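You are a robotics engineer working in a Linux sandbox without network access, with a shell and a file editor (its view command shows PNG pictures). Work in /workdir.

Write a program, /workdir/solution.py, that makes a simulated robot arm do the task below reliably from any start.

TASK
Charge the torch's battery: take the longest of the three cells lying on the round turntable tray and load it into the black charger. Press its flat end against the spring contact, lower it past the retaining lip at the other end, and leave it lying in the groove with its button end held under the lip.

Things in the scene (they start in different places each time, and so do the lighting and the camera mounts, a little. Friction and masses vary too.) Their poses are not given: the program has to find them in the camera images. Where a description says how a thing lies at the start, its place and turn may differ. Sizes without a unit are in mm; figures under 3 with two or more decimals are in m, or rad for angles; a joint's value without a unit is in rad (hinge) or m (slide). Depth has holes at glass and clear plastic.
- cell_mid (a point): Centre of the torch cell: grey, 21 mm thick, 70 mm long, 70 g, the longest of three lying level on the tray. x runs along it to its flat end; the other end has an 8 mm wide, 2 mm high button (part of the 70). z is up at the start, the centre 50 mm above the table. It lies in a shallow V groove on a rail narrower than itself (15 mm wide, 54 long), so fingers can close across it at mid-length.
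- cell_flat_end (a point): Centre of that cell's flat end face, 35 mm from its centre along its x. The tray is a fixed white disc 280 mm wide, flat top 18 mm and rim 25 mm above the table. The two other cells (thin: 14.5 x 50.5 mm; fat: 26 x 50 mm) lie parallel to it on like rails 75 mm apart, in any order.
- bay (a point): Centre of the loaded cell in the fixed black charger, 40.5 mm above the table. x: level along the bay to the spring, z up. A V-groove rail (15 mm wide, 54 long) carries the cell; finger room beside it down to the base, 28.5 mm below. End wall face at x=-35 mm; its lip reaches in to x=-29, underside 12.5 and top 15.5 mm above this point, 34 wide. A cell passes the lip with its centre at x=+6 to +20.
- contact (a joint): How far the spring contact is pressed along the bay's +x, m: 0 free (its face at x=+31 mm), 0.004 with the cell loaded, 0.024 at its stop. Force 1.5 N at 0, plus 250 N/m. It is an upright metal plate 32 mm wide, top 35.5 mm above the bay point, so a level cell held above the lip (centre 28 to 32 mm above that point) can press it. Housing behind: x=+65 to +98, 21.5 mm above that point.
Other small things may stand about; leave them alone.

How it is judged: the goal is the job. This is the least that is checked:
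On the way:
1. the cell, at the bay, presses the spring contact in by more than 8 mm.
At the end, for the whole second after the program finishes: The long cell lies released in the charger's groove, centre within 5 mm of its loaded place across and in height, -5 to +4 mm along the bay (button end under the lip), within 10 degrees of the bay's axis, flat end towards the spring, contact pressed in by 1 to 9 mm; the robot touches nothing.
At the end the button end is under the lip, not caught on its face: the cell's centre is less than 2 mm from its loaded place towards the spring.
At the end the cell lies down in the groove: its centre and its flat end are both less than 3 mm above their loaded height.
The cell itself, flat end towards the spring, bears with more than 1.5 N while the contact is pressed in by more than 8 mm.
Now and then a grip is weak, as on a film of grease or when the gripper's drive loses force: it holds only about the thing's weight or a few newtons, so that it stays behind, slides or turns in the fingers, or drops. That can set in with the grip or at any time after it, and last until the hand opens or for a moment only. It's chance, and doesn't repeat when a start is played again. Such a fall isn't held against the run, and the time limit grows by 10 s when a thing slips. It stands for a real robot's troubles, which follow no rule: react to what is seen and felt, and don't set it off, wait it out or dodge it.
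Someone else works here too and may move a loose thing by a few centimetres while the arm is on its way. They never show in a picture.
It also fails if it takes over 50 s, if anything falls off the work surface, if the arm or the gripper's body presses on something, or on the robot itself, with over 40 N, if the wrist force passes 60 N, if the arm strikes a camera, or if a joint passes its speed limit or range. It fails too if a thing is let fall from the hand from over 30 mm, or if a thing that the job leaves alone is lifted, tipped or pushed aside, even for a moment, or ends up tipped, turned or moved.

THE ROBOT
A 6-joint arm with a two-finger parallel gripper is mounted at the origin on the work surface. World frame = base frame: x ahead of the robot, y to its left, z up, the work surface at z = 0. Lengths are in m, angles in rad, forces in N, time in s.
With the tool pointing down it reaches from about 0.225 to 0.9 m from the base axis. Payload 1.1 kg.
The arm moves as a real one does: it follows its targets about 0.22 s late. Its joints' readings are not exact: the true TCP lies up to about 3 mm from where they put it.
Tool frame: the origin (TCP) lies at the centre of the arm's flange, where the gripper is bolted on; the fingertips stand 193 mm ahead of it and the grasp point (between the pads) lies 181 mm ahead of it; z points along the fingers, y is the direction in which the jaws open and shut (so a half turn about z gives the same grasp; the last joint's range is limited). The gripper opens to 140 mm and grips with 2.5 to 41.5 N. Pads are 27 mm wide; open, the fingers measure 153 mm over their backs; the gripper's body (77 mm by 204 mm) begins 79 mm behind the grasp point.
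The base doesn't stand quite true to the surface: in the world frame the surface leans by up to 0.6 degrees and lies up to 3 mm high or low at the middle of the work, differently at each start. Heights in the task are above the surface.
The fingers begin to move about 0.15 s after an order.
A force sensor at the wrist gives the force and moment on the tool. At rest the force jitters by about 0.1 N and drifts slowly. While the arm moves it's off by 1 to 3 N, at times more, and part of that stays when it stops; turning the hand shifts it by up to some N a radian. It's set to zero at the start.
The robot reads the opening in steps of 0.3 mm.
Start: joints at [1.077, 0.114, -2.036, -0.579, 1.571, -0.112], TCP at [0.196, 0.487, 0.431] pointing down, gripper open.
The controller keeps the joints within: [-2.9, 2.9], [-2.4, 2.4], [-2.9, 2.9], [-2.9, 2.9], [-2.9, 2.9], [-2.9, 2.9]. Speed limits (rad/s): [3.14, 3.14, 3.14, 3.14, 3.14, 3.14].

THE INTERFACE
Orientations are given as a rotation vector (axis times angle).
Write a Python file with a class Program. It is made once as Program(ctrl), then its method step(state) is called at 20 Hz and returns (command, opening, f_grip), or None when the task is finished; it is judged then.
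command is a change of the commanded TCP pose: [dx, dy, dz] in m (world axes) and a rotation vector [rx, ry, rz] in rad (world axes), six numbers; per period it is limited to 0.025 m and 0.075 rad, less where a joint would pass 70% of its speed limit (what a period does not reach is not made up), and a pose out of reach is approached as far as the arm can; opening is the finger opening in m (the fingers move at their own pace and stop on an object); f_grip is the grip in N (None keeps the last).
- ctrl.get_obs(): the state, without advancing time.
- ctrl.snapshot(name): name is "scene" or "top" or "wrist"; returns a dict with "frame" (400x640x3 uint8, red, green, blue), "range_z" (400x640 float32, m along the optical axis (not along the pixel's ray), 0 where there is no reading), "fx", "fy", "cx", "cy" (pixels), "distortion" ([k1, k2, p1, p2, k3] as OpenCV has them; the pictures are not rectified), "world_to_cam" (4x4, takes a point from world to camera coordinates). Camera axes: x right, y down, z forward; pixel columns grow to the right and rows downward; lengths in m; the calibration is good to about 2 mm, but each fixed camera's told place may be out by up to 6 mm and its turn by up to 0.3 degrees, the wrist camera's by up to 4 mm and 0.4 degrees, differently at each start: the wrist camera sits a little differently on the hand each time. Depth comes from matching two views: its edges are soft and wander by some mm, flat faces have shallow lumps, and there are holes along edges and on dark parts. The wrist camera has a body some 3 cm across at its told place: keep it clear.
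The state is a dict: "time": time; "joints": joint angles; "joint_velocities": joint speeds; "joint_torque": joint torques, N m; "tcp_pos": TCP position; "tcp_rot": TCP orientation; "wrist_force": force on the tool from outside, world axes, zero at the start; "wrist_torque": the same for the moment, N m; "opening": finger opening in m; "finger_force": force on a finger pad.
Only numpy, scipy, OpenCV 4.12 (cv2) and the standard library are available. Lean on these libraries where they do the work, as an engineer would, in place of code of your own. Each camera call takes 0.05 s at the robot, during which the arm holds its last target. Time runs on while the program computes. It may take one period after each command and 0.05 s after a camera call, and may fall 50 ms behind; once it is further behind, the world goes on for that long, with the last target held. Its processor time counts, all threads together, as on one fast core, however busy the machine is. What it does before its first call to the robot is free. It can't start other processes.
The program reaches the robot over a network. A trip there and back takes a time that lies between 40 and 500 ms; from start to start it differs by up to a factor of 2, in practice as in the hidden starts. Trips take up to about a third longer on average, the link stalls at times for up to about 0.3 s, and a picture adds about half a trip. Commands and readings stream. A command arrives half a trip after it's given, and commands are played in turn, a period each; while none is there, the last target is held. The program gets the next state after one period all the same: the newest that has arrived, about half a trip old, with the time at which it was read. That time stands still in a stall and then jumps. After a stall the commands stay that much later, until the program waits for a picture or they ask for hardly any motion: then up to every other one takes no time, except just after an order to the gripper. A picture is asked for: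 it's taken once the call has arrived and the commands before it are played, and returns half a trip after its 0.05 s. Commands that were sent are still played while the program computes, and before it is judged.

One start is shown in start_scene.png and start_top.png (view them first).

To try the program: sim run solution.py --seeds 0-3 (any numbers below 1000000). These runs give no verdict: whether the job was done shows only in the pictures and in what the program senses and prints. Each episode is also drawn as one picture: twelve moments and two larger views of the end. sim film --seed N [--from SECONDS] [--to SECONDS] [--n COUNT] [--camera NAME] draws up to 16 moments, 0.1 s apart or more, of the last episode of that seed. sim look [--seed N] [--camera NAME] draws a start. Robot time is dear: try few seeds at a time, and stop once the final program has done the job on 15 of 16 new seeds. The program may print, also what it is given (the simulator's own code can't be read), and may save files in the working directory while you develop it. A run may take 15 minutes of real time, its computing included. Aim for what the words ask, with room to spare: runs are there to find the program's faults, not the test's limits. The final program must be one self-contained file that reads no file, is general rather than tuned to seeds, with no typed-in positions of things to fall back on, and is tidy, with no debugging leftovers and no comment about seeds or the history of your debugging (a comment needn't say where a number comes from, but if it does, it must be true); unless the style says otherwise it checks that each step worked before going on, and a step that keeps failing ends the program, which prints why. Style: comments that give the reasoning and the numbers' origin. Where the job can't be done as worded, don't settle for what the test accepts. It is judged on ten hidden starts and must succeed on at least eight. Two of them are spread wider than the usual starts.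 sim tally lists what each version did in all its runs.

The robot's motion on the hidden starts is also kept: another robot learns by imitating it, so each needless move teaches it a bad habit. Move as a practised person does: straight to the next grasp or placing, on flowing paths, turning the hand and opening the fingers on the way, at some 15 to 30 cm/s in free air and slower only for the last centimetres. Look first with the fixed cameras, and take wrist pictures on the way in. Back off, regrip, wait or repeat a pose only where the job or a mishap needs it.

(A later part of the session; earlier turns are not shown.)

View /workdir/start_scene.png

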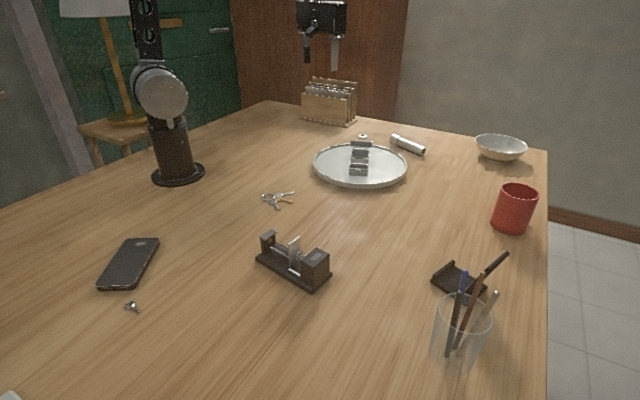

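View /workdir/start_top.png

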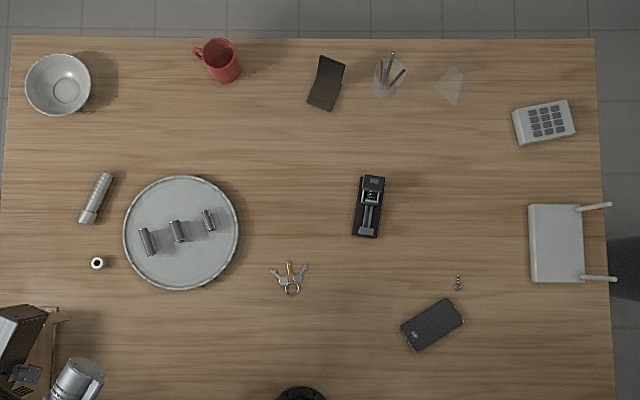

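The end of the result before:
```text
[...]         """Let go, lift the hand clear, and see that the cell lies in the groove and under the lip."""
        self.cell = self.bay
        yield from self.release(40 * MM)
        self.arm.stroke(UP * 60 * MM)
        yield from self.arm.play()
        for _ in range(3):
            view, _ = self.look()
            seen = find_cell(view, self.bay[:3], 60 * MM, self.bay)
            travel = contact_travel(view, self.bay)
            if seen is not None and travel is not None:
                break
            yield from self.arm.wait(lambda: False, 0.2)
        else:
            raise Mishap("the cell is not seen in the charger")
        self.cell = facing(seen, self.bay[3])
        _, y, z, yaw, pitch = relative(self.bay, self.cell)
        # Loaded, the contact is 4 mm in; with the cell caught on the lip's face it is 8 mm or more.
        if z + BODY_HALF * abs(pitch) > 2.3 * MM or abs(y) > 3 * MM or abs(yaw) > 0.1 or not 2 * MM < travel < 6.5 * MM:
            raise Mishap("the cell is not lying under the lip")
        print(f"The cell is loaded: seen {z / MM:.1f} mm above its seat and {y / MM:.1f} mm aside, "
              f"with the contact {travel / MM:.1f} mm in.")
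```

```bash
cd /workdir && cat -n solution.py | sed -n 1,480p
```

```bash
cd /workdir && cat -n solution.py | sed -n 481,1000p
```

```text
     1	"""Load the longest cell on the tray into the charger.
     2	
     3	The top camera finds the tray, the cell and the charger to about 1 cm. A wrist picture on the way
     4	down fixes the cell and shows which end has the button. A second one, on the way down to the
     5	charger, shows the held cell and the charger together, so that the errors of the camera's mount and
     6	of the arm cancel. The cell then presses the contact in from above the lip, sinks until the groove
     7	is felt, and slides back under the lip. A last picture checks the result.
     8	
     9	A pose is (x, y, z, yaw, pitch) in the world; a positive pitch dips its x axis. The hand's frame
    10	sits at the grasp point, with z up the fingers and x towards the wrist camera. A cell's pose is the
    11	middle of its 68 mm body, which is what a camera sees; the cell's own centre is 1 mm behind that.
    12	"""
    13	import cv2
    14	import numpy as np
    15	from scipy import ndimage
    16	from scipy.optimize import least_squares
    17	from scipy.signal.windows import tukey
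    18	from scipy.spatial.transform import Rotation
    19	
    20	MM = 1e-3
    21	PERIOD = 0.05
    22	UP = np.array([0, 0, 1.0, 0, 0])
    23	
    24	# From the task's description.
    25	CELL_R, BODY_HALF, BUTTON = 10.5 * MM, 34 * MM, 2 * MM
    26	TRAY_R, TRAY_FLOOR, CELL_Z, BAY_Z = 140 * MM, 18 * MM, 50 * MM, 40.5 * MM
    27	LIP_TOP, HOUSING_TOP = 15.5 * MM, 21.5 * MM
    28	GRASP_DEPTH, TIP, PALM = 181 * MM, 12 * MM, 79 * MM
    29	REACH = (0.225, 0.9)
    30	# The charger as boxes in the bay's frame, mm: x from, x to, half width, top. What the description
    31	# leaves out (the base's outline, the housing's width, the lip's and plate's backs, the spring) was
    32	# measured in the pictures.
    33	CHARGER = dict(base=(-50, 102, 31, -28.5), rail=(-27, 27, 7.5, -9), lip=(-43, -29, 17, 15.5),
    34	               spring=(35, 65, 10, 0), plate=(31, 35, 16, 35.5), housing=(65, 98, 24, 21.5))
    35	HOUSING_X = np.mean(CHARGER["housing"][:2]) * MM
    36	
    37	# Stations of the cell's centre in the bay's frame.
    38	PRESS_Z = 30 * MM        # middle of the 28 to 32 mm at which it clears the lip and meets the plate
    39	ENTRY_X = -8 * MM        # the flat end comes down 4 mm in front of the free plate
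    40	PRESS_X = 14 * MM        # it passes the lip at +6 to +20 mm; under load it ends up 1 to 3 mm short
    41	PRESS_FORCE = 1.5 + 250 * (PRESS_X + 4 * MM)
    42	
    43	# Measured on the robot.
    44	SENSOR_LEVER = 0.195     # wrist moment per newton of level force on the held cell, m
    45	SEEN_LENGTH = 65.5 * MM  # the long cell's body in the wrist camera's depth, which rounds its ends
    46	PAD_TOP = 45.5 * MM      # the pads end this far above the grasp point (mean of several starts)
    47	
    48	CRUISE, TURN_RATE, RAMP = 0.27, 1.2, 0.4   # m/s, rad/s (the limit is 1.5), s to gather speed
    49	GRIP = 40.0              # near the most there is: the plate's friction tries to turn the cell
    50	LIGHT_GRIP = 6.0         # for setting down: the cell can turn in the fingers until it lies
    51	PRELOAD = 2 * MM         # about 5 N on this springy arm; with none it creeps 1 mm up off a contact
    52	HARD = 10.0              # N: well above the sensor's error in motion, far below the 40 N allowed
    53	LOOK_OPENING = 50 * MM   # shows all of the cell, and stays well clear of neighbours 75 mm away
    54	FLAT_CONTRAST, BUTTON_CONTRAST = 0.10, 0.14   # flat ends measured up to 0.09, buttons from 0.18
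    55	ATTEMPTS = 6
    56	
    57	
    58	class Mishap(Exception):
    59	    """A step did not work, but the job can be taken up again from wherever the cell now is."""
    60	
    61	
    62	class GiveUp(Exception):
    63	    """The job cannot be finished."""
    64	
    65	
    66	# ------------------------------------------------------------------------------------- geometry
    67	
    68	def frame(pose):
    69	    matrix = np.eye(4)
    70	    matrix[:3, :3] = Rotation.from_euler("ZY", pose[3:]).as_matrix()
    71	    matrix[:3, 3] = pose[:3]
    72	    return matrix
    73	
    74	
    75	def pose_along(point, axis):
    76	    return np.r_[point, np.arctan2(axis[1], axis[0]), -np.arcsin(np.clip(axis[2], -1, 1))]
    77	
    78	
    79	def pose_of(matrix):
    80	    return pose_along(matrix[:3, 3], matrix[:3, 0])
    81	
    82	
    83	def compose(pose, local):
    84	    """The world pose of `local`, which is given in the frame of `pose`."""
    85	    return pose_of(frame(pose) @ frame(local))
    86	
    87	
    88	def relative(pose, other):
    89	    """The pose `other` as seen in the frame of `pose`."""
    90	    return pose_of(np.linalg.inv(frame(pose)) @ frame(other))
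    91	
    92	
    93	def outof(matrix, points):
    94	    return points @ matrix[:3, :3].T + matrix[:3, 3]
    95	
    96	
    97	def into(matrix, points):
    98	    return (points - matrix[:3, 3]) @ matrix[:3, :3]
    99	
   100	
   101	def wrap(angle):
   102	    return (angle + np.pi) % (2 * np.pi) - np.pi
   103	
   104	
   105	def reverse(pose):
   106	    return np.r_[pose[:3], wrap(pose[3] + np.pi), -pose[4]]
   107	
   108	
   109	def facing(pose, yaw):
   110	    """The same line, taken the way round that is nearer to `yaw`."""
   111	    return pose if abs(wrap(pose[3] - yaw)) <= np.pi / 2 else reverse(pose)
   112	
   113	
   114	def height(plane, points):
   115	    return points[..., 2] - points[..., :2] @ plane[:2] - plane[2]
   116	
   117	
   118	def fit_table(points, level):
   119	    """The plane z = ax + by + c of the table, given its level to within 25 mm."""
   120	    rows = np.c_[points[:, :2], np.ones(len(points))]
   121	    plane = np.array([0, 0, np.median(points[np.abs(points[:, 2] - level) < 25 * MM, 2])])
   122	    for band in (10 * MM, 6 * MM, 4 * MM, 3 * MM):
   123	        near = np.abs(height(plane, points)) < band
   124	        plane = np.linalg.lstsq(rows[near], points[near, 2], rcond=None)[0]
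   125	    return plane
   126	
   127	
   128	def blobs(mask, least):
   129	    count, labels, stats, _ = cv2.connectedComponentsWithStats(mask.astype(np.uint8))
   130	    return [labels == i for i in range(1, count) if stats[i, cv2.CC_STAT_AREA] >= least]
   131	
   132	
   133	def despeckle(mask):
   134	    return cv2.morphologyEx(mask.astype(np.uint8), cv2.MORPH_OPEN, np.ones((3, 3), np.uint8))
   135	
   136	
   137	def bar(points):
   138	    """Centre, yaw and length of an oblong patch; an even bar of length L has variance L*L/12."""
   139	    spread, axes = np.linalg.eigh(np.cov(points[:, :2].T))
   140	    return points[:, :2].mean(0), np.arctan2(axes[1, 1], axes[0, 1]), np.sqrt(12 * spread[1])
   141	
   142	
   143	# ----------------------------------------------------------------------------------- perception
   144	
   145	class View:
   146	    """A rectified picture with the world point of each pixel."""
   147	
   148	    def __init__(self, shot, camera=None):
   149	        self.camera = np.linalg.inv(shot["world_to_cam"]) if camera is None else camera
   150	        self.focal = np.array([shot["fx"], shot["fy"]])
   151	        self.centre = np.array([shot["cx"], shot["cy"]])
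   152	        lens = np.array([[shot["fx"], 0, shot["cx"]], [0, shot["fy"], shot["cy"]], [0, 0, 1]])
   153	        rows, cols = shot["range_z"].shape
   154	        maps = cv2.initUndistortRectifyMap(lens, np.asarray(shot["distortion"]), None, lens,
   155	                                           (cols, rows), cv2.CV_32FC1)
   156	        grey = cv2.cvtColor(shot["frame"], cv2.COLOR_RGB2GRAY).astype(np.float32)
   157	        self.grey = cv2.remap(grey, *maps, cv2.INTER_LINEAR)
   158	        self.depth = cv2.remap(shot["range_z"], *maps, cv2.INTER_NEAREST)
   159	        self.valid = self.depth > 0
   160	        u = ((np.arange(cols) - shot["cx"]) / shot["fx"]).astype(np.float32)
   161	        v = ((np.arange(rows) - shot["cy"]) / shot["fy"]).astype(np.float32)
   162	        local = cv2.merge([self.depth * u, self.depth * v[:, None], self.depth])
   163	        self.cloud = cv2.transform(local, self.camera[:3])
   164	
   165	    def project(self, points):
   166	        local = into(self.camera, points)
   167	        return local[..., :2] / local[..., 2:] * self.focal + self.centre, local[..., 2]
   168	
   169	    def sample(self, image, points, order=1):
   170	        """The image's values where the world points appear; NaN outside the picture."""
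   171	        pixels = self.project(points)[0]
   172	        return ndimage.map_coordinates(image, [pixels[..., 1], pixels[..., 0]], order=order, cval=np.nan)
   173	
   174	    def window(self, point, radius):
   175	        """The part of the picture that shows a ball around a world point."""
   176	        pixel, depth = self.project(point)
   177	        size = radius / max(depth, radius) * self.focal
   178	        (left, top), (right, bottom) = np.maximum([pixel - size, pixel + size], 0).astype(int)
   179	        return np.s_[top:bottom, left:right]
   180	
   181	    def points(self, window=np.s_[:, :]):
   182	        return self.cloud[window][self.valid[window]]
   183	
   184	
   185	class Survey:
   186	    """A height map of the table from the top camera.
   187	
   188	    That camera's depth can be out by over 15 mm as a whole, so heights are taken above the table
   189	    as it sees it, and what it finds is put on z = 0, which is within about 7 mm of the truth.
   190	    """
   191	    STEP, SPAN = 3 * MM, 1.0   # one pixel covers about 2.4 mm
   192	
   193	    def __init__(self, view):
   194	        self.view = view
   195	        self.plane = fit_table(view.points(np.s_[::4, ::4]), 0)
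   196	        points = view.points()
   197	        self.heights = np.full((int(2 * self.SPAN / self.STEP) + 1,) * 2, np.nan, np.float32)
   198	        self.heights[self.index(points[:, 0], points[:, 1])] = height(self.plane, points)
   199	        # What is over 220 mm high is the arm itself; the median drops stray pixels at its outline.
   200	        solid = cv2.medianBlur(np.nan_to_num(self.heights), 3)
   201	        arm = cv2.dilate((solid > 0.22).astype(np.uint8), np.ones((9, 9), np.uint8))
   202	        tall = (solid > 30 * MM) & (arm == 0)
   203	        self.obstacles = np.c_[np.argwhere(tall) * self.STEP - self.SPAN, solid[tall]][::3]
   204	
   205	    def index(self, x, y):
   206	        return tuple(np.clip(np.rint((c + self.SPAN) / self.STEP), 0, len(self.heights) - 1).astype(int)
   207	                     for c in (x, y))
   208	
   209	    def find_tray(self):
   210	        """The centre of the widest disc that fits into what stands above the table."""
   211	        raised = ((self.heights > TRAY_FLOOR / 2) & (self.heights < 80 * MM)).astype(np.uint8)
   212	        raised = cv2.morphologyEx(raised, cv2.MORPH_CLOSE, np.ones((5, 5), np.uint8))
   213	        _, radius, _, (j, i) = cv2.minMaxLoc(cv2.distanceTransform(raised, cv2.DIST_L2, 5))
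   214	        if abs(radius * self.STEP - TRAY_R) > 25 * MM:
   215	            raise Mishap("the top camera shows no tray")
   216	        return np.r_[np.array([i, j]) * self.STEP - self.SPAN, TRAY_FLOOR]
   217	
   218	    def find_long_cell(self, tray):
   219	        """The longest bar on the tray. Lengths scatter by 3 mm in this picture, so height counts too:
   220	        the long cell's top was measured 40 mm above the tray's floor, the others' 32 and 45 mm."""
   221	        points = self.view.cloud[self.view.window(tray, TRAY_R)]
   222	        on_tray = np.linalg.norm(points[..., :2] - tray[:2], axis=-1) < TRAY_R - 10 * MM
   223	        heights = height(self.plane, points)
   224	        heights -= np.median(heights[on_tray])
   225	        bars = [(*bar(points[blob]), np.percentile(heights[blob], 85))
   226	                for blob in blobs(on_tray & (heights > CELL_Z - CELL_R - TRAY_FLOOR) & (heights < 0.1), 40)]
   227	        centre, yaw, length, _ = max(bars, key=lambda b: b[2] - 2 * abs(b[3] - 40 * MM), default=(0, 0, 0, 0))
   228	        if length < 54 * MM:
   229	            raise Mishap("the top camera shows no long cell on the tray")
   230	        return np.r_[centre, CELL_Z, yaw, 0]
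   231	
   232	    def find_charger(self, tray):
   233	        """Turn the charger's height profile about each patch as high as its housing.
   234	
   235	        Places in the plane are complex numbers here, so that a turn is a product.
   236	        """
   237	        x, y = np.meshgrid(np.arange(-62, 117, 3.0), np.arange(-42, 43, 3.0), indexing="ij")
   238	        model = np.zeros_like(x)
   239	        for start, end, half, top in CHARGER.values():   # this camera fattens things and blurs them
   240	            model[(x >= start - 2) & (x < end + 2) & (np.abs(y) <= half + 2)] = BAY_Z + top * MM
   241	        model = ndimage.gaussian_filter(model, 1.3)[::2, ::2].ravel()
   242	        spots = (x + 1j * y)[::2, ::2].ravel() * MM - HOUSING_X
   243	
   244	        def best(centre, yaw, shifts, turns):
   245	            centres = centre + (shifts[:, None] + 1j * shifts).ravel() * MM
   246	            yaws = yaw + np.radians(turns)
   247	            places = centres[:, None, None] + np.exp(1j * yaws)[:, None] * spots
   248	            error = np.abs(self.heights[self.index(places.real, places.imag)] - model)
   249	            cost = np.nan_to_num(np.minimum(error, 30 * MM), nan=8 * MM).mean(-1)   # holes are neutral
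   250	            i, j = np.unravel_index(cost.argmin(), cost.shape)
   251	            return cost[i, j], centres[i], yaws[j]
   252	
   253	        level = np.abs(self.heights - BAY_Z - HOUSING_TOP) < 10 * MM
   254	        _, _, stats, centres = cv2.connectedComponentsWithStats(level.astype(np.uint8))
   255	        centres = (centres[1:][stats[1:, cv2.CC_STAT_AREA] > 25] * self.STEP - self.SPAN) @ [1j, 1]
   256	        fits = [best(centre, 0, np.zeros(1), np.arange(0, 360, 6))
   257	                for centre in centres if abs(centre - tray[:2] @ [1, 1j]) > TRAY_R]
   258	        for keep, shifts, turns in ((3, np.arange(-8, 9, 4), np.arange(-9, 10, 3)),
   259	                                    (1, np.arange(-2, 3), np.arange(-3, 4))):
   260	            fits.sort(key=lambda fit: fit[0])
   261	            fits = [best(centre, yaw, shifts, turns) for _, centre, yaw in fits[:keep]]
   262	        if not fits or fits[0][0] > 7.5 * MM:   # it fitted to under 6 mm, other things to over 8
   263	            raise Mishap("the top camera shows no charger")
   264	        _, centre, yaw = fits[0]
   265	        bay = centre - HOUSING_X * np.exp(1j * yaw)
   266	        return np.r_[bay.real, bay.imag, BAY_Z, wrap(yaw), 0]
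   267	
   268	    def clearance(self, path):
   269	        """The lowest safe height of the grasp point at each place of a path."""
   270	        distance = np.linalg.norm(path[:, None] - self.obstacles[:, :2], axis=-1)
   271	        # Within 65 mm pass the fingers and a held cell, within 125 mm the gripper's body.
   272	        below = np.select([distance < 65 * MM, distance < 125 * MM], [TIP, -PALM], -np.inf)
   273	        return np.max(self.obstacles[:, 2] + below, axis=1, initial=TRAY_FLOOR + 30 * MM) + 20 * MM
   274	
   275	
   276	def newcomers(before, now):
   277	    """Poses of cell-sized things that a fixed camera sees now and did not see at first."""
   278	    plane = fit_table(now.points(np.s_[::4, ::4]), 0)
   279	    heights = height(plane, now.cloud)
   280	    mask = now.valid & (before.depth - now.depth > 9 * MM) & (heights > 7 * MM) & (heights < 90 * MM)
   281	    found = []
   282	    for blob in blobs(despeckle(mask), 40):
   283	        centre, yaw, length = bar(now.cloud[blob])
   284	        if 40 * MM < length < 100 * MM:
   285	            found.append(np.r_[centre, max(np.percentile(heights[blob], 90) - CELL_R, CELL_R), yaw, 0])
   286	    return found
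   287	
   288	
   289	def find_cell(view, near, radius, bay):
   290	    """The long cell's pose (either way round) within `radius` of a point, or None.
   291	
   292	    Each surface point votes for the place one cell radius beneath it along its normal. Flat things
   293	    spread their votes evenly; a cylinder of that radius piles them up on its axis, wherever it lies
   294	    and whatever it touches.
   295	    """
   296	    window = view.window(near, radius)
   297	    valid = view.valid[window]
   298	    if valid.sum() < 100:
   299	        return None
   300	    weight = cv2.GaussianBlur(valid.astype(np.float32), (0, 0), 1.2)
   301	    smooth = cv2.GaussianBlur(view.cloud[window] * valid[..., None], (0, 0), 1.2)
   302	    smooth /= np.maximum(weight, 1e-3)[..., None]
   303	    normal = np.cross(cv2.Sobel(smooth, -1, 0, 1, scale=1 / 8), cv2.Sobel(smooth, -1, 1, 0, scale=1 / 8))
   304	    area = np.sqrt(np.einsum("ijk,ijk->ij", normal, normal)) + 1e-12
   305	    square_on = (view.depth[window] / view.focal[0]) ** 2
   306	    use = valid & (weight > 0.6) & (area < 2 * square_on) & (normal[..., 2] > 0.2 * area)
   307	    use &= smooth[..., 2] < near[2] + 50 * MM   # higher up is the gripper
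   308	    points, area = view.cloud[window][use], area[use]
   309	    votes = smooth[use] - CELL_R * normal[use] / area[:, None]
   310	
   311	    step = 1.5 * MM
   312	    size = int(2 * radius / step)
   313	    index = np.floor((votes[:, :2] - near[:2] + radius) / step).astype(int)
   314	    inside = ((index >= 0) & (index < size)).all(1)
   315	    points, votes, index = points[inside], votes[inside], index[inside] @ [size, 1]
   316	    density = np.bincount(index, area[inside], size * size).reshape(size, size) / step ** 2
   317	    dense = (cv2.GaussianBlur(density, (0, 0), 0.8) > 2.2).astype(np.uint8)   # a plane gives 1
   318	    dense = cv2.morphologyEx(dense, cv2.MORPH_CLOSE, np.ones((3, 3), np.uint8))
   319	    lines = [votes[blob.ravel()[index]] for blob in blobs(dense, 25)]
   320	    for line in sorted(lines, key=lambda line: np.linalg.norm(line.mean(0) - near))[:12]:
   321	        fitted = cv2.fitLine(line[::len(line) // 200 + 1], cv2.DIST_HUBER, MM, 0.001, 0.01)
   322	        axis, centre = fitted.reshape(2, 3).astype(float)
   323	        cell = fit_cell(view, points, centre, axis, np.linalg.norm((centre - bay[:3])[:2]) < 45 * MM)
   324	        if cell is not None:
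   325	            return cell
   326	    return None
   327	
   328	
   329	def fit_cell(view, points, centre, axis, at_bay):
   330	    """Fit the cylinder near a line and find its ends; None unless it has the long cell's shape.
   331	
   332	    At the bay, where no other cell can be, the plate or the lip may hide up to half of it.
   333	    """
   334	    side = np.cross(view.camera[:3, 3] - centre, axis)
   335	    side /= np.linalg.norm(side)
   336	    axes = np.array([axis, side, np.cross(axis, side)])
   337	    x, y, z = axes @ (points - centre).T / MM
   338	    # Only the strip that faces the camera: depth is smeared towards the outline.
   339	    core = np.flatnonzero((np.abs(x) < 25) & (z > 5) & (np.abs(np.hypot(y, z) - CELL_R / MM) < 3))
   340	    if len(core) < 100:
   341	        return None
   342	    x, y, z = (c[core[::len(core) // 600 + 1]] for c in (x, y, z))
   343	    fit = least_squares(lambda p: np.hypot(y - p[0] - p[2] * x, z - p[1] - p[3] * x) - CELL_R / MM,
   344	                        np.zeros(4), loss="soft_l1", f_scale=0.3, x_scale=[1, 1, 0.05, 0.05], ftol=1e-3)
   345	    centre, axis = centre + fit.x[:2] @ axes[1:] * MM, axis + fit.x[2:] @ axes[1:]
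   346	    axis /= np.linalg.norm(axis)
   347	
   348	    along = np.arange(-80, 80.1, 0.25) * MM
   349	    across = np.array([-14, -2, -1, 0, 1, 2, 14]) * MM
   350	    crest = centre + CELL_R * axes[2] + along[:, None, None] * axis + across[:, None] * side
   351	    seen = view.sample(view.depth, crest, 0)
   352	    nearer = np.where(seen > 0, view.project(crest)[1] - seen, np.nan)
   353	    level = np.abs(nearer) < 2.5 * MM
   354	    # What is level with the crest on both sides as well, such as the charger's lip, is too wide.
   355	    on_cell = (level[:, 1:-1].sum(1) > (seen[:, 1:-1] > 0).sum(1) / 2) & ~(level[:, 0] & level[:, -1])
   356	    runs, count = ndimage.label(ndimage.binary_closing(on_cell, np.ones(21)))   # bridges 5 mm holes
   357	    if count == 0 or np.median(np.abs(fit.fun)) > 0.8:
   358	        return None
   359	    first, last = along[runs == np.bincount(runs)[1:].argmax() + 1][[0, -1]]
   360	    middle, shortest = (first + last) / 2, 57 * MM
   361	    if at_bay and last - first < SEEN_LENGTH:
   362	        beyond = (nearer[np.abs(along - place) < 2 * MM, 1:-1] for place in (first - 4 * MM, last + 4 * MM))
   363	        hidden = [np.sum(depths > -2.5 * MM) > np.sum(depths < -2.5 * MM) for depths in beyond]
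   364	        if any(hidden):   # measure from the end that shows
   365	            middle += (SEEN_LENGTH - last + first) / 2 * (int(hidden[1]) - int(hidden[0]))
   366	            shortest = BODY_HALF
   367	    if not shortest < last - first < 75 * MM:
   368	        return None
   369	    return pose_along(centre + axis * middle, axis)
   370	
   371	
   372	def button_contrast(view, cell):
   373	    """How much darker than all four sides the darkest spot is in the middle of the cell's +x end.
   374	
   375	    The end faces mirror the bright floor. A button's side mirrors the dark gripper and shows as a
   376	    spot on the face, whereas a flat end is even, and its dark rim is an arc with no walls around it.
   377	    """
   378	    matrix = frame(cell)
   379	    end, side = outof(matrix, np.array([BODY_HALF, 0, 0])), matrix[:3, 1]
   380	    sight = view.camera[:3, 3] - end
   381	    up = np.cross(sight / np.linalg.norm(sight), side)
   382	    a, b = np.meshgrid(np.arange(-10, 10.1, 0.5), np.arange(-6, 6.1, 0.5))
   383	    patch = view.sample(view.grey, end + (a[..., None] * side + b[..., None] * up) * MM)
   384	    patch = np.log(cv2.blur(np.nan_to_num(patch), (3, 1)) + 10)
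   385	    wall = np.min([ndimage.maximum_filter1d(patch, 2 * reach + 1, axis, origin=way * reach)
   386	                   for axis, reach in ((0, 2), (1, 5)) for way in (-1, 1)], axis=0)
   387	    return (wall - patch)[(np.abs(a) <= 3) & (np.abs(b - 1) <= 1.5)].max()
   388	
   389	
   390	def fit_bay(view, guess):
   391	    """The bay's pose from a wrist picture, or None.
   392	
   393	    The housing's top gives the place. The base's long sides, which stay in sight beside the fingers,
   394	    give the turn: first from depth, which shadows cannot fool, then from the sharper grey picture.
   395	    """
   396	    plane = fit_table(view.points(view.window(guess[:3], 0.15))[::11], guess[2] - BAY_Z)
   397	    window = view.window(outof(frame(guess), np.array([HOUSING_X, 0, HOUSING_TOP])), 55 * MM)
   398	    cloud = view.cloud[window]
   399	    level = view.valid[window] & (np.abs(height(plane, cloud) - BAY_Z - HOUSING_TOP) < 3 * MM)
   400	    tops = blobs(despeckle(level), 300)
   401	    if not tops:
   402	        return None
   403	    top = cloud[max(tops, key=np.sum)]
   404	    centre, size, _ = cv2.minAreaRect(top[:, :2] / MM)
   405	    start, end, half, _ = CHARGER["housing"]
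   406	    if np.abs(np.sort(size) - [end - start, 2 * half]).max() > 7:
   407	        return None
   408	    above = np.median(height(plane, top)) - HOUSING_TOP
   409	
   410	    def bay(p):   # p: the housing's shift across in mm, and the yaw
   411	        axis = np.array([np.cos(p[1]), np.sin(p[1])])
   412	        xy = (centre + p[0] * np.array([-axis[1], axis[0]])) * MM - HOUSING_X * axis
   413	        return np.r_[xy, plane @ np.r_[xy, 1] + above, p[1], -plane[:2] @ axis]
   414	
   415	    _, _, half, base_top = CHARGER["base"]
   416	    spots = np.array([(x, way * half, base_top - 1) for x in range(-44, 54, 2) for way in (-1, 1)]) * MM
   417	    outward = np.sign(spots) * [0, 1, 0]
   418	    p = np.array([0, guess[3]])
   419	    for by_depth, reach in ((True, 10), (False, 2.5)):
   420	        matrix = frame(bay(p))
   421	        steps = np.arange(-reach, reach + 0.1, 0.25) * MM
   422	        probes = outof(matrix, spots[:, None] + steps[:, None] * outward[:, None])
   423	        beyond = view.sample(view.depth, probes, 0) - view.project(probes)[1]
   424	        read = beyond > -0.1
   425	        use = ~(read & (beyond < -15 * MM)).any(1) & (read.mean(1) > 0.5)   # not behind a finger
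   426	        if by_depth:   # the table lies 12 mm below the base's top
   427	            edge = steps[0] + (~(beyond > 5 * MM)).sum(1) * 0.25 * MM
   428	        else:          # the dark base against the wood: the steepest relative rise
   429	            shade = np.log(np.nan_to_num(view.sample(view.grey, probes)) + 10)
   430	            edge = steps[ndimage.gaussian_filter1d(shade, 2, axis=1, order=1).argmax(1)]
   431	        if use.sum() < 20:
   432	            return None
   433	        found = outof(matrix, spots + edge[:, None] * outward)[use]
   434	        p = least_squares(lambda p: np.r_[(into(frame(bay(p)), found) - spots[use])[:, 1] / MM, [p[0]] * 10],
   435	                          p, loss="soft_l1", f_scale=0.4, x_scale=[1, 0.01], ftol=1e-3).x
   436	    return bay(p)
   437	
   438	
   439	def contact_travel(view, bay):
   440	    """How far the contact is pressed in, from where the plate's top is seen; None if it is not."""
   441	    start, end, half, top = CHARGER["plate"]
   442	    x, y, z = into(frame(bay), view.points(view.window(bay[:3], 80 * MM))).T / MM
   443	    crest = (np.abs(z - top) < 5) & (np.abs(y) < half - 3) & (x > start - 8) & (x < end + 28)
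   444	    return (np.median(x[crest]) - (start + end) / 2) * MM if crest.sum() > 20 else None
   445	
   446	
   447	def mount_error(view, hand, opening):
   448	    """Where the open fingers appear in the hand's frame, less where they are.
   449	
   450	    The pads' faces give the error across the jaws, and the ledge where they end that in height.
   451	    Along the cell the grasp is forgiving, so that part is left.
   452	    """
   453	    x, y, z = into(hand, view.points()).T
   454	    face = (np.abs(x) < 7 * MM) & (np.abs(np.abs(y) - opening / 2) < 8 * MM)
   455	    pads = [y[face & (z > 5 * MM) & (z < 35 * MM) & (way * y > 0)] for way in (-1, 1)]
   456	    if min(map(len, pads)) < 50:
   457	        raise Mishap("the wrist camera does not see the fingers")
   458	    right, left = map(np.median, pads)
   459	    behind = np.abs(y - (left + right) / 2) - (left - right) / 2
   460	    ledge = z[face & (np.abs(z - PAD_TOP) < 8 * MM) & (behind > 0.7 * MM) & (behind < 1.7 * MM)]
   461	    return np.array([0, (left + right) / 2, np.median(ledge) - PAD_TOP if len(ledge) > 30 else 0])
   462	
   463	
   464	def plan_grasp(view, hand, cell, obstacles):
   465	    """Find room for the fingers: the hand's pose in the cell's frame and the opening, or None.
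   466	
   467	    On a rail that is straight across the middle. A fallen cell is taken higher up, so that the tips
   468	    clear the floor, or by its ends if it has rolled against something.
   469	    """
   470	    window = view.window(cell[:3], 70 * MM)
   471	    steep = cv2.morphologyEx(view.depth[window], cv2.MORPH_GRADIENT, np.ones((3, 3), np.uint8)) > 4 * MM
   472	    points = view.cloud[window][view.valid[window] & ~steep]
   473	    x, _, z = into(frame(hand), points).T
   474	    points = points[(np.abs(x) > 17 * MM) | (z < -TIP - 3 * MM)]   # not the fingers themselves
   475	    near, far = (into(frame(cell), p).T / MM for p in (points, obstacles))
   476	    options = []
   477	    for by_ends, half in enumerate((CELL_R / MM, (BODY_HALF + BUTTON) / MM)):
   478	        along, across = by_ends, 1 - by_ends
   479	        if ((np.abs(far[along]) < 42) & (np.abs(far[across]) < 105) & (far[2] > PALM / MM)).any():
   480	            continue   # the gripper's body, 77 by 204 mm, would land on something
```

```text
   481	        for shift in (0, 6, -6):
   482	            for gap in (14, 7):
   483	                # A finger is 27 mm wide and 6.5 mm thick; 2 to 3 mm are added all round.
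   484	                out = np.abs(near[across]) - half - gap
   485	                under = np.sort(near[2][(np.abs(near[along] - shift) < 16) & (out > -3) & (out < 9)])
   486	                floor = under[-10] if len(under) >= 10 else -np.inf
   487	                raised = max(floor + TIP / MM + 2, 0)
   488	                if raised < 11:   # the tips must get past the cell's axis
   489	                    local = np.array([0, 0, min(raised, 10) * MM, by_ends * np.pi / 2, 0])
   490	                    local[along] = shift * MM
   491	                    cost = raised + 15 * by_ends + abs(shift) / 3 + (gap < 10)
   492	                    options.append((cost, local, 2 * (half + gap) * MM))
   493	    return min(options, key=lambda option: option[0])[1:] if options else None
   494	
   495	
   496	# --------------------------------------------------------------------------------------- motion
   497	
   498	class Arm:
   499	    """Moves the hand by smooth strokes that overlap, so that corners round off and a correction
   500	    from a picture blends into the motion that is under way."""
   501	    TOOL = Rotation.from_euler("x", np.pi)
   502	
   503	    def __init__(self, state):
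   504	        self.state = state
   505	        self.sent = state["tcp_pos"], Rotation.from_rotvec(state["tcp_rot"])
   506	        self.pose = self.measured()
   507	        self.plan = np.zeros((0, 5))   # the change of pose in each period to come
   508	        self.opening, self.grip = state["opening"], GRIP
   509	        # The hand stands a little to one side of the plane that the first joint turns.
   510	        x, y = state["tcp_pos"][:2]
   511	        self.offset = np.hypot(x, y) * np.sin(np.arctan2(y, x) - state["joints"][0])
   512	
   513	    def hand_frame(self):
   514	        matrix = np.eye(4)
   515	        matrix[:3, :3] = (Rotation.from_rotvec(self.state["tcp_rot"]) * self.TOOL).as_matrix()
   516	        matrix[:3, 3] = self.state["tcp_pos"] - GRASP_DEPTH * matrix[:3, 2]
   517	        return matrix
   518	
   519	    def measured(self):
   520	        return pose_of(self.hand_frame())
   521	
   522	    def goal(self):
   523	        return self.pose + self.plan.sum(0)
   524	
   525	    def neutral_yaw(self, pose):
   526	        """The hand's yaw at that place with the last joint at zero."""
   527	        return np.arctan2(pose[1], pose[0]) - np.arcsin(self.offset / max(np.hypot(*pose[:2]), REACH[0]))
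   528	
   529	    def can_turn(self, pose):
   530	        """Whether the last joint keeps 0.25 rad from its stop, where the arm would leave its path."""
   531	        return abs(wrap(pose[3] - self.neutral_yaw(pose))) < 2.65
   532	
   533	    def way_to(self, pose):
   534	        """The change from the end of the plan to `pose`, turning the way the last joint allows."""
   535	        if not (REACH[0] < np.hypot(*pose[:2]) < REACH[1] and self.can_turn(pose)):
   536	            raise GiveUp(f"the arm cannot reach {np.round(pose, 3)}")
   537	        neutral = self.neutral_yaw(pose)
   538	        return np.r_[pose[:3], neutral + wrap(pose[3] - neutral), pose[4]] - self.goal()
   539	
   540	    @staticmethod
   541	    def duration(change):
   542	        flat_out = max(np.linalg.norm(change[:3]) / CRUISE, np.linalg.norm(change[3:]) / TURN_RATE)
   543	        return flat_out + RAMP if flat_out > RAMP else 2 * np.sqrt(flat_out * RAMP)
   544	
   545	    def stroke(self, change, seconds=None, overlap=np.inf):
   546	        """Add a stroke that begins `overlap` seconds before the plan ends (by default at once)."""
   547	        count = max(round((self.duration(change) if seconds is None else seconds) / PERIOD), 1)
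   548	        first = round(max(len(self.plan) - overlap / PERIOD, 0))
   549	        speed = tukey(count + 2, min(2 * RAMP / (count * PERIOD), 1))[1:-1]
   550	        self.plan = np.pad(self.plan, ((0, max(first + count - len(self.plan), 0)), (0, 0)))
   551	        self.plan[first:first + count] += np.outer(speed / speed.sum(), change)
   552	
   553	    def creep(self, change, speed):
   554	        """Add an even, slow motion that takes over as the plan ends."""
   555	        count = int(np.linalg.norm(change[:3]) / speed / PERIOD) + 1
   556	        first = max(len(self.plan) - 3, 0)
   557	        self.plan = np.pad(self.plan, ((0, max(first + count - len(self.plan), 0)), (0, 0)))
   558	        self.plan[first:first + count] += change / count
   559	
   560	    def halt(self):
   561	        self.plan = self.plan[:0]
   562	
   563	    def give_way(self):
   564	        """Stop at a contact from below. The target runs ahead of the arm, so take it back."""
   565	        self.halt()
   566	        self.stroke(UP * max(self.measured()[2] - PRELOAD - self.pose[2], 0), 2 * PERIOD)
   567	
   568	    def tick(self):
   569	        if len(self.plan):
   570	            self.pose, self.plan = self.pose + self.plan[0], self.plan[1:]
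   571	        hand = Rotation.from_euler("ZY", self.pose[3:])
   572	        place, turn = self.pose[:3] + hand.apply([0, 0, GRASP_DEPTH]), hand * self.TOOL
   573	        command = np.r_[place - self.sent[0], (turn * self.sent[1].inv()).as_rotvec()]
   574	        self.sent = place, turn
   575	        return command, self.opening, self.grip
   576	
   577	    def play(self, leave=0.0, watch=lambda: False):
   578	        """Play the plan but for its last `leave` seconds. True if `watch` cut it short."""
   579	        while len(self.plan) > round(leave / PERIOD):
   580	            if watch():
   581	                return True
   582	            yield self.tick()
   583	        return False
   584	
   585	    def wait(self, done, seconds):
   586	        """Carry on until `done`, for at most that long. True if it came about."""
   587	        for _ in range(round(seconds / PERIOD)):
   588	            if done():
   589	                return True
   590	            yield self.tick()
   591	        return done()
   592	
   593	    def arrive(self, within, watch=lambda: False):
   594	        """Play the plan until the arm is near its end. True if `watch` cut it short."""
   595	        def near():
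   596	            return np.linalg.norm((self.measured() - self.goal())[:3]) < within
   597	
   598	        yield from self.wait(lambda: watch() or near(), len(self.plan) * PERIOD + 1.0)
   599	        return watch()
   600	
   601	
   602	# -------------------------------------------------------------------------------------- the job
   603	
   604	class Program:
   605	    def __init__(self, ctrl):
   606	        self.ctrl = ctrl
   607	        self.arm = self.job = None
   608	        self.cell = None      # where the cell is thought to be, x towards what is thought its flat end
   609	        self.bay_measured = False   # by the wrist camera
   610	        self.lost = False     # it has to be searched for
   611	        self.loose = False    # it has left its rail and may be rolling
   612	        self.tried = []       # places to which searches have led since it was last held
   613	        self.held = None      # the cell's pose in the hand's frame
   614	        self.width = None     # the opening when the fingers closed on it
   615	
   616	    def step(self, state):
   617	        if self.job is None:
   618	            self.arm, self.job = Arm(state), self.work()
   619	        self.arm.state = state
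   620	        try:
   621	            return next(self.job, None)
   622	        except GiveUp as reason:
   623	            print(f"Giving up: {reason}.")
   624	            return None
   625	
   626	    def work(self):
   627	        self.look_around()
   628	        for _ in range(ATTEMPTS):
   629	            try:
   630	                yield from self.pick()
   631	                yield from self.bring_to_bay()
   632	                spring_felt = yield from self.press()
   633	                yield from self.seat(spring_felt)
   634	                yield from self.withdraw()
   635	                return
   636	            except Mishap as mishap:
   637	                print(f"{self.arm.state['time']:.1f} s: {mishap}.")
   638	        raise GiveUp(f"{ATTEMPTS} attempts failed")
   639	
   640	    # Seeing and feeling.
   641	
   642	    def look_around(self):
   643	        """Find everything with the fixed cameras, and calibrate the wrist camera on the fingers."""
   644	        for _ in range(3):
   645	            try:
   646	                self.first_shots = {name: self.ctrl.snapshot(name) for name in ("top", "scene")}
   647	                self.survey = Survey(View(self.first_shots["top"]))
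   648	                self.tray = self.survey.find_tray()
   649	                # Either end may be the flat one; the far one is looked at first, as that turns the wrist least.
   650	                self.cell = facing(self.survey.find_long_cell(self.tray), 0)
   651	                self.rail_yaw = self.cell[3]
   652	                self.bay = self.survey.find_charger(self.tray)
   653	                view, hand = View(self.ctrl.snapshot("wrist")), self.arm.hand_frame()
   654	                self.told_mount = np.linalg.inv(hand) @ view.camera
   655	                self.mount = self.told_mount.copy()
   656	                self.mount[:3, 3] -= mount_error(view, hand, self.arm.state["opening"])
   657	                return
   658	            except Mishap as mishap:
   659	                reason = mishap
   660	        raise GiveUp(reason)
   661	
   662	    def look(self):
   663	        """A wrist picture, and the hand's pose at the moment it was taken."""
   664	        shot = self.ctrl.snapshot("wrist")
   665	        hand = np.linalg.inv(self.told_mount @ shot["world_to_cam"])
   666	        return View(shot, hand @ self.mount), hand
   667	
   668	    def see_held(self, view, hand):
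   669	        """The cell's pose in the hand's frame, or None if it is not seen between the pads."""
   670	        cell = find_cell(view, hand[:3, 3], 60 * MM, self.bay)
   671	        if cell is None:
   672	            return None
   673	        held = facing(pose_of(np.linalg.inv(hand) @ frame(cell)), 0)
   674	        if abs(held[1]) > 4 * MM or held[2] < -TIP - 3 * MM:
   675	            return None
   676	        return held * [1, 1, 1, 0, 1]   # the flat pads set its yaw better than the picture does
   677	
   678	    def zero_sensor(self):
   679	        self.zero = self.arm.state["wrist_force"], self.arm.state["wrist_torque"]
   680	
   681	    def support(self):
   682	        """The upward force on the hand."""
   683	        return (self.arm.state["wrist_force"] - self.zero[0])[2]
   684	
   685	    def spring_force(self):
   686	        """The contact's push on the cell, from the wrist moment: far steadier than the force."""
   687	        return (self.arm.state["wrist_torque"] - self.zero[1]) @ frame(self.bay)[:3, 1] / SENSOR_LEVER
   688	
   689	    def watch_grip(self):
   690	        """Fingers that close further have lost the cell."""
   691	        if self.arm.state["opening"] < self.width - 5 * MM:
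   692	            self.arm.halt()
   693	            self.cell, self.lost = compose(self.arm.measured(), self.held), True
   694	            raise Mishap("the cell slipped out of the fingers")
   695	        return False
   696	
   697	    def in_bay(self, cell):
   698	        """Whether the cell lies along the bay, flat end first, with its middle below the pressing height."""
   699	        x, y, z, yaw, _ = relative(self.bay, cell)
   700	        return (self.bay_measured and abs(x) < 25 * MM and abs(y) < 7 * MM and abs(yaw) < 0.25
   701	                and -5 * MM < z < PRESS_Z - 3 * MM)
   702	
   703	    def hand_for(self, cell):
   704	        """The hand's pose that puts the held cell at `cell`."""
   705	        return pose_of(frame(cell) @ np.linalg.inv(frame(self.held)))
   706	
   707	    def station(self, x, z, pitch=0.0):
   708	        """The hand's pose that puts the held cell's centre at x and z in the bay's frame."""
   709	        return self.hand_for(compose(self.bay, [x + BUTTON / 2, 0, z, 0, pitch]))
   710	
   711	    # Moves that several steps share.
   712	
   713	    def travel(self, goal, watch=lambda: False, dangling=0.0):
   714	        """One arc over whatever stands in between, to `goal` or as near above it as is safe. It returns
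   715	        while the hand is still sinking, which is the moment for a picture."""
   716	        arm, start = self.arm, self.arm.goal()
   717	        share = np.linspace(0.02, 1, 25)
   718	        safe = self.survey.clearance(start[:2] + share[:, None] * (goal - start)[:2]) + dangling
   719	        end = max(goal[2], safe[-1])
   720	        change = arm.way_to(np.r_[goal[:2], end, goal[3:]])
   721	        # The middle part is a straight line from height `first` to `last` that clears everything.
   722	        first = max(start[2], safe.max())
   723	        last = max(end + min(np.linalg.norm(change[:2]) / 4, 30 * MM), np.max(first + (safe - first) / share))
   724	        rise, drop = UP * (first - start[2]), UP * (end - last)
   725	        arm.stroke(rise)
   726	        arm.stroke(change - rise - drop, overlap=0.5 * arm.duration(rise) if rise.any() else np.inf)
   727	        arm.stroke(drop, max(arm.duration(drop), 0.6) if drop[2] < -5 * MM else 0.3, overlap=0.35)
   728	        yield from arm.play(0.2, watch)
   729	
   730	    def descend(self, goal, seconds):
   731	        """Plan the last stretch down to `goal`, with the sideways correction done first."""
   732	        change = self.arm.way_to(goal)
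   733	        axis = np.r_[frame(goal)[:3, 2], 0, 0]
   734	        down = axis * (change @ axis)
   735	        self.arm.stroke(change - down, max(self.arm.duration(change - down), 0.35))
   736	        self.arm.stroke(down, max(seconds, self.arm.duration(down)), overlap=0.35)
   737	
   738	    def release(self, opening):
   739	        self.arm.opening = opening
   740	        if not (yield from self.arm.wait(lambda: self.arm.state["opening"] > opening - 8 * MM, 2.0)):
   741	            raise GiveUp("the fingers do not open")
   742	
   743	    # The steps.
   744	
   745	    def pick(self):
   746	        """Take the cell across its middle, flat end towards the wrist camera."""
   747	        view, hand, end_in_doubt = yield from self.approach()
   748	        plan = plan_grasp(view, pose_of(hand), self.cell, self.survey.obstacles)
   749	        if plan is None:
   750	            raise GiveUp("there is no room for the fingers where the cell lies")
   751	        local, opening = plan
   752	        by_ends = local[3] != 0
   753	        grasp = compose(self.cell, local)
   754	        if by_ends and not self.arm.can_turn(grasp):
   755	            grasp = reverse(grasp)
   756	        self.held = relative(grasp, self.cell)
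< truncated lines 277-278 >
...    self.arm.opening = opening
   759	        self.zero_sensor()
   760	        self.descend(grasp, 1.1 if self.loose else 0.55)   # a fallen cell leaves the tips only 2 mm
   761	        if (yield from self.arm.arrive(4 * MM, lambda: self.support() > HARD)):
   762	            self.arm.halt()
   763	            self.arm.stroke(UP * 50 * MM)
   764	            yield from self.arm.play()
   765	            raise Mishap("a finger met something on the way down")
   766	        # The fingers start late enough for the arm to finish its last millimetres meanwhile.
   767	        self.arm.opening, self.arm.grip = 0.0, GRIP
   768	        self.zero_sensor()
   769	        firm = yield from self.arm.wait(lambda: self.arm.state["finger_force"] > GRIP / 4, 2.0)
   770	        self.width = self.arm.state["opening"]
   771	        if not firm or abs(self.width - (2 * BODY_HALF + BUTTON if by_ends else 2 * CELL_R)) > 3 * MM:
   772	            yield from self.release(opening)
   773	            raise Mishap("the fingers did not get a firm hold of the cell")
   774	        self.loose, self.tried = False, []
   775	
   776	        if by_ends:
   777	            yield from self.set_on_tray("the cell could only be taken by its ends")
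   778	        if end_in_doubt and (yield from self.button_first()):
   779	            self.held = reverse(self.held)
   780	            yield from self.set_on_tray("the cell was taken with its button end first")
   781	
   782	    def approach(self):
   783	        """Come over the cell and see it there, at rest. Returns the picture, the hand's frame in it,
   784	        and whether it is still in doubt that the end on the camera's side is the flat one."""
   785	        self.arm.opening = LOOK_OPENING
   786	        turned = False
   787	        for _ in range(10):
   788	            if self.lost:
   789	                yield from self.search()
   790	            if not self.arm.can_turn(self.cell):
   791	                self.cell = reverse(self.cell)
   792	            offset = relative(self.cell, self.arm.goal())
   793	            if np.linalg.norm(offset[:3]) > 25 * MM or abs(offset[3]) > 0.3:   # not already astride it
   794	                yield from self.travel(compose(self.cell, UP * 40 * MM))
   795	            view, hand = self.look()
   796	            seen = find_cell(view, self.cell[:3], 75 * MM, self.bay)
   797	            if seen is None:
   798	                self.lost = True
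   799	                continue
   800	            moved = np.linalg.norm((seen - self.cell)[:2])
   801	            self.cell = facing(seen, self.cell[3])
   802	            self.loose |= seen[2] < CELL_Z - 12 * MM and not self.in_bay(self.cell)   # off its rail
   803	            askew = abs(relative(self.cell, pose_of(hand))[3]) > 0.4
   804	            if askew or moved > (3 * MM if self.loose else 45 * MM) or not self.arm.can_turn(self.cell):
   805	                continue   # it is still rolling, or the hand is not over it yet
   806	            if self.in_bay(self.cell):
   807	                return view, hand, False   # the plate hides its end, but that is how it was brought
   808	            if self.loose or turned:
   809	                return view, hand, True    # on the floor its ends mirror its own shadow and look alike
   810	            contrast = button_contrast(view, self.cell)
   811	            if contrast < BUTTON_CONTRAST or not self.arm.can_turn(reverse(self.cell)):
   812	                return view, hand, contrast > FLAT_CONTRAST
   813	            self.cell, turned = reverse(self.cell), True
   814	        raise Mishap("the cell was not found at rest")
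   815	
   816	    def button_first(self):
   817	        """Lift the cell and look at its end, which is now close by and mirrors the well-lit table."""
   818	        self.arm.stroke(UP * max(0.11 - self.arm.goal()[2], 50 * MM))
   819	        yield from self.arm.play(0.1, self.watch_grip)
   820	        view, hand = self.look()
   821	        held = self.see_held(view, hand)
   822	        return button_contrast(view, compose(pose_of(hand), self.held if held is None else held)) > BUTTON_CONTRAST
   823	
   824	    def search(self):
   825	        """Find a cell that has left its place: the wrist camera sees below the hand, and the fixed
   826	        cameras, by what has changed since their first pictures, see the rest of the table."""
   827	        yield from self.release(LOOK_OPENING)
   828	        for _ in range(3):
   829	            view, hand = self.look()
   830	            seen = find_cell(view, np.r_[hand[:2, 3], BAY_Z], 0.18, self.bay)
   831	            found = [] if seen is None else [seen]
   832	            for name, first in self.first_shots.items():
   833	                found = found or [cell for cell in newcomers(View(first), View(self.ctrl.snapshot(name)))
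   834	                                  if all(np.linalg.norm((cell - tried)[:2]) > 30 * MM for tried in self.tried)]
   835	            if found:
   836	                self.cell = facing(min(found, key=lambda cell: np.linalg.norm((cell - self.cell)[:2])), self.cell[3])
   837	                self.tried.append(self.cell)
   838	                self.lost, self.loose = False, True
   839	                return
   840	            self.arm.stroke(UP * 70 * MM)
   841	            yield from self.arm.arrive(20 * MM)
   842	        raise GiveUp("the cell is nowhere to be seen")
   843	
   844	    def bring_to_bay(self):
   845	        """Carry the cell over, measure it against the charger, and plan its way down to the plate."""
   846	        carried = not self.in_bay(self.cell)
   847	        if carried:   # 60 mm up the fingertips clear the plate by 12 mm, more than the survey's error
   848	            yield from self.travel(self.station(ENTRY_X - 6 * MM, 60 * MM), self.watch_grip)
   849	        for _ in range(3):
   850	            view, hand = self.look()
   851	            bay, held = fit_bay(view, self.bay) if carried else self.bay, self.see_held(view, hand)
   852	            if bay is not None and held is not None:
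   853	                break
   854	            yield from self.arm.wait(self.watch_grip, 0.3)
   855	        if bay is None:
   856	            raise GiveUp("the wrist camera does not recognise the charger")
   857	        self.bay, self.bay_measured = bay, True
   858	        # Further off centre or askew than this, a finger would meet the lip or the plate.
   859	        if held is None or abs(held[0]) > 10 * MM or abs(held[4]) > 0.3:
   860	            self.held = self.held if held is None else held
   861	            yield from self.set_on_tray("the cell had shifted in the fingers", dangling=45 * MM)
   862	        self.held = held
   863	        if carried:
   864	            self.zero_sensor()
   865	            self.descend(self.station(ENTRY_X, PRESS_Z), 0.55)
   866	
   867	    def press(self):
   868	        """Press the contact in with the flat end. Returns whether the spring is felt as it should be."""
   869	        x, _, z, _, pitch = relative(self.bay, compose(self.arm.goal(), self.held))
   870	        if z < PRESS_Z - 2 * MM:   # taken in the bay: press it as it lies, lifted so as not to drag
   871	            z += 1.5 * MM + (PRESS_X - x) * max(-np.tan(pitch), 0)
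   872	        self.arm.stroke(self.arm.way_to(self.station(PRESS_X, z, pitch)), 0.7, overlap=0.2)
   873	        if (yield from self.arm.arrive(3 * MM, lambda: self.watch_grip() or self.support() > HARD)):
   874	            self.arm.give_way()
   875	            yield from self.leave_in_bay("the cell met something on its way to the contact")
   876	        # With 3 mm still to come, a good grip feels 1 to 1.6 N less than the full force here.
   877	        felt = self.spring_force() > PRESS_FORCE - 2.2
   878	        if not felt and self.has_slid():
   879	            yield from self.leave_in_bay("the cell slid in the fingers instead of pressing the contact")
   880	        return felt
   881	
   882	    def seat(self, trust_force):
   883	        """Lower the cell past the lip until the groove is felt, and slide it back under the lip."""
   884	        arm = self.arm
   885	        rubbing = [self.support()]   # the plate's friction, against which the groove must stand out
   886	
   887	        def above():
   888	            return relative(self.bay, compose(arm.measured(), self.held))[2]
   889	
   890	        def landed():
   891	            self.watch_grip()
   892	            if above() < 4 * MM:
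   893	                return self.support() > np.median(rubbing[-6:]) + 2.5
   894	            rubbing.append(self.support())
   895	            return self.support() > HARD
   896	
   897	        def eventful():
   898	            return landed() or trust_force and self.spring_force() < PRESS_FORCE - 2.7
   899	
   900	        arm.stroke(arm.way_to(self.station(PRESS_X, 0)), 0.9)
   901	        arm.creep(UP * -4 * MM, 6 * MM)
   902	        while (yield from arm.wait(eventful, len(arm.plan) * PERIOD + 0.4)) and not landed():
   903	            if self.has_slid():
   904	                x, _, z, _, _ = relative(self.bay, self.cell)
   905	                if x < 4 * MM and z < 2 * MM:   # it was low enough, so the spring has finished the job
   906	                    return
   907	                yield from self.leave_in_bay("the spring pushed the cell back through the fingers")
   908	            trust_force = False
   909	        arm.give_way()
   910	        if above() > 4 * MM:
   911	            yield from self.leave_in_bay("the cell stopped above the groove")
   912	
   913	        # The cell stays pressed into the groove as it slides back: the lip clears it by only 2 mm.
   914	        arm.stroke(arm.way_to(self.station(0, min(above() - PRELOAD, -1 * MM))), 0.5)
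   915	        axis = frame(self.bay)[:3, 0]
   916	
   917	        def to_go():
   918	            return (arm.measured() - arm.goal())[:3] @ axis
   919	
   920	        def at_wall():
   921	            return self.watch_grip() or self.spring_force() < -1.5
   922	
   923	        # Friction in the groove holds the arm back by some 2.5 mm; the spring does that last bit.
   924	        yield from arm.wait(lambda: at_wall() or to_go() < 4 * MM, 1.3)
   925	        if at_wall():
   926	            arm.stroke(np.r_[axis, 0, 0] * max(to_go() - 2 * MM, 0), 2 * PERIOD)
   927	
   928	    def has_slid(self):
   929	        """The spring feels too weak: let a picture tell a slip from a drift of the sensor."""
   930	        view, hand = self.look()
   931	        held = self.see_held(view, hand)
   932	        if held is not None:
   933	            if np.linalg.norm((held - self.held)[:3]) < 2.5 * MM and abs(held[4] - self.held[4]) < 0.1:
   934	                return False
   935	            self.held = held
   936	        self.arm.halt()
   937	        self.cell = compose(pose_of(hand), self.held)
   938	        return True
   939	
   940	    def leave_in_bay(self, complaint):
   941	        """A grip that has slipped is not trusted again, so put the cell down right here for a new one.
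   942	
   943	        If its tail is already down past the lip, the charger holds it. Otherwise it is laid with the
   944	        tail on the lip and the flat end in the groove, where it slopes by 27 degrees.
   945	        """
   946	        yield from self.arm.arrive(2.5 * MM, lambda: self.watch_grip() or self.support() > HARD)
   947	        self.has_slid()
   948	        self.cell = compose(self.arm.measured(), self.held)
   949	        x, _, z, _, pitch = relative(self.bay, self.cell)
   950	        if z + BODY_HALF * np.sin(pitch) - CELL_R > LIP_TOP - 3 * MM:
   951	            if x > -4 * MM:   # let the spring out first, or it would shoot the cell over the lip
   952	                self.arm.stroke(self.arm.way_to(self.station(-6 * MM, z, pitch)), 0.4)
   953	            rest = self.station(-6 * MM, 17 * MM, np.radians(27))
   954	            self.cell = compose(rest, self.held)
   955	            self.arm.stroke(self.arm.way_to(np.r_[rest[:4], min(rest[4], np.radians(30))]), 1.0, overlap=0.1)
   956	            yield from self.arm.play(0.6, self.watch_grip)
   957	            self.arm.grip = LIGHT_GRIP
   958	            if (yield from self.arm.arrive(2.5 * MM, lambda: self.watch_grip() or self.support() > HARD / 2)):
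   959	                self.arm.give_way()
   960	        yield from self.release(LOOK_OPENING)
   961	        raise Mishap(complaint)
   962	
   963	    def set_on_tray(self, complaint, dangling=0.0):
   964	        """Lay the cell on the tray's free part, 80 mm from the row of rails, turned so that it can be
   965	        taken again the right way round. The rim keeps it from rolling away."""
   966	        rail = np.array([np.cos(self.rail_yaw), np.sin(self.rail_yaw), 0])
   967	        spot = min((self.tray + way * 80 * MM * rail for way in (-1, 1)),
   968	                   key=lambda spot: abs(np.hypot(*spot[:2]) - np.mean(REACH)))
   969	        places = [np.r_[spot[:2], TRAY_FLOOR + CELL_R, self.rail_yaw + turn, 0]
   970	                  for turn in np.radians([90, -90, 60, -60, 120, -120])]
   971	        self.held = self.held * [1, 1, 1, 1, 0]   # a light grip lets the floor level it
   972	        place = next(place for place in places
   973	                     if self.arm.can_turn(place) and self.arm.can_turn(self.hand_for(place)))
   974	        goal = self.hand_for(place)
   975	        yield from self.travel(goal + UP * 50 * MM, self.watch_grip, dangling)
   976	        view, _ = self.look()
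   977	        floor = fit_table(view.points(view.window(spot, 60 * MM)), TRAY_FLOOR) @ np.r_[spot[:2], 1]
   978	        goal[2] = floor + max(CELL_R - self.held[2], TIP + 1.5 * MM)
   979	        self.arm.grip = LIGHT_GRIP
   980	        self.zero_sensor()
   981	        self.descend(goal, 1.8 if dangling else 1.0)
   982	        if (yield from self.arm.arrive(2.5 * MM, lambda: self.watch_grip() or self.support() > HARD)):
   983	            self.arm.give_way()
   984	        yield from self.release(self.width + 16 * MM)
   985	        self.cell, self.loose = np.r_[place[:2], floor + CELL_R, place[3:]], True
   986	        self.arm.stroke(UP * 40 * MM)
   987	        yield from self.arm.play()
   988	        raise Mishap(f"{complaint}, so it was set down on the tray")
   989	
   990	    def withdraw(self):
   991	        """Let go, lift the hand clear, and see that the cell lies in the groove and under the lip."""
   992	        self.cell = self.bay
   993	        yield from self.release(40 * MM)
   994	        self.arm.stroke(UP * 60 * MM)
   995	        yield from self.arm.play()
   996	        for _ in range(3):
   997	            view, _ = self.look()
   998	            seen = find_cell(view, self.bay[:3], 60 * MM, self.bay)
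   999	            travel = contact_travel(view, self.bay)
  1000	            if seen is not None and travel is not None:
```

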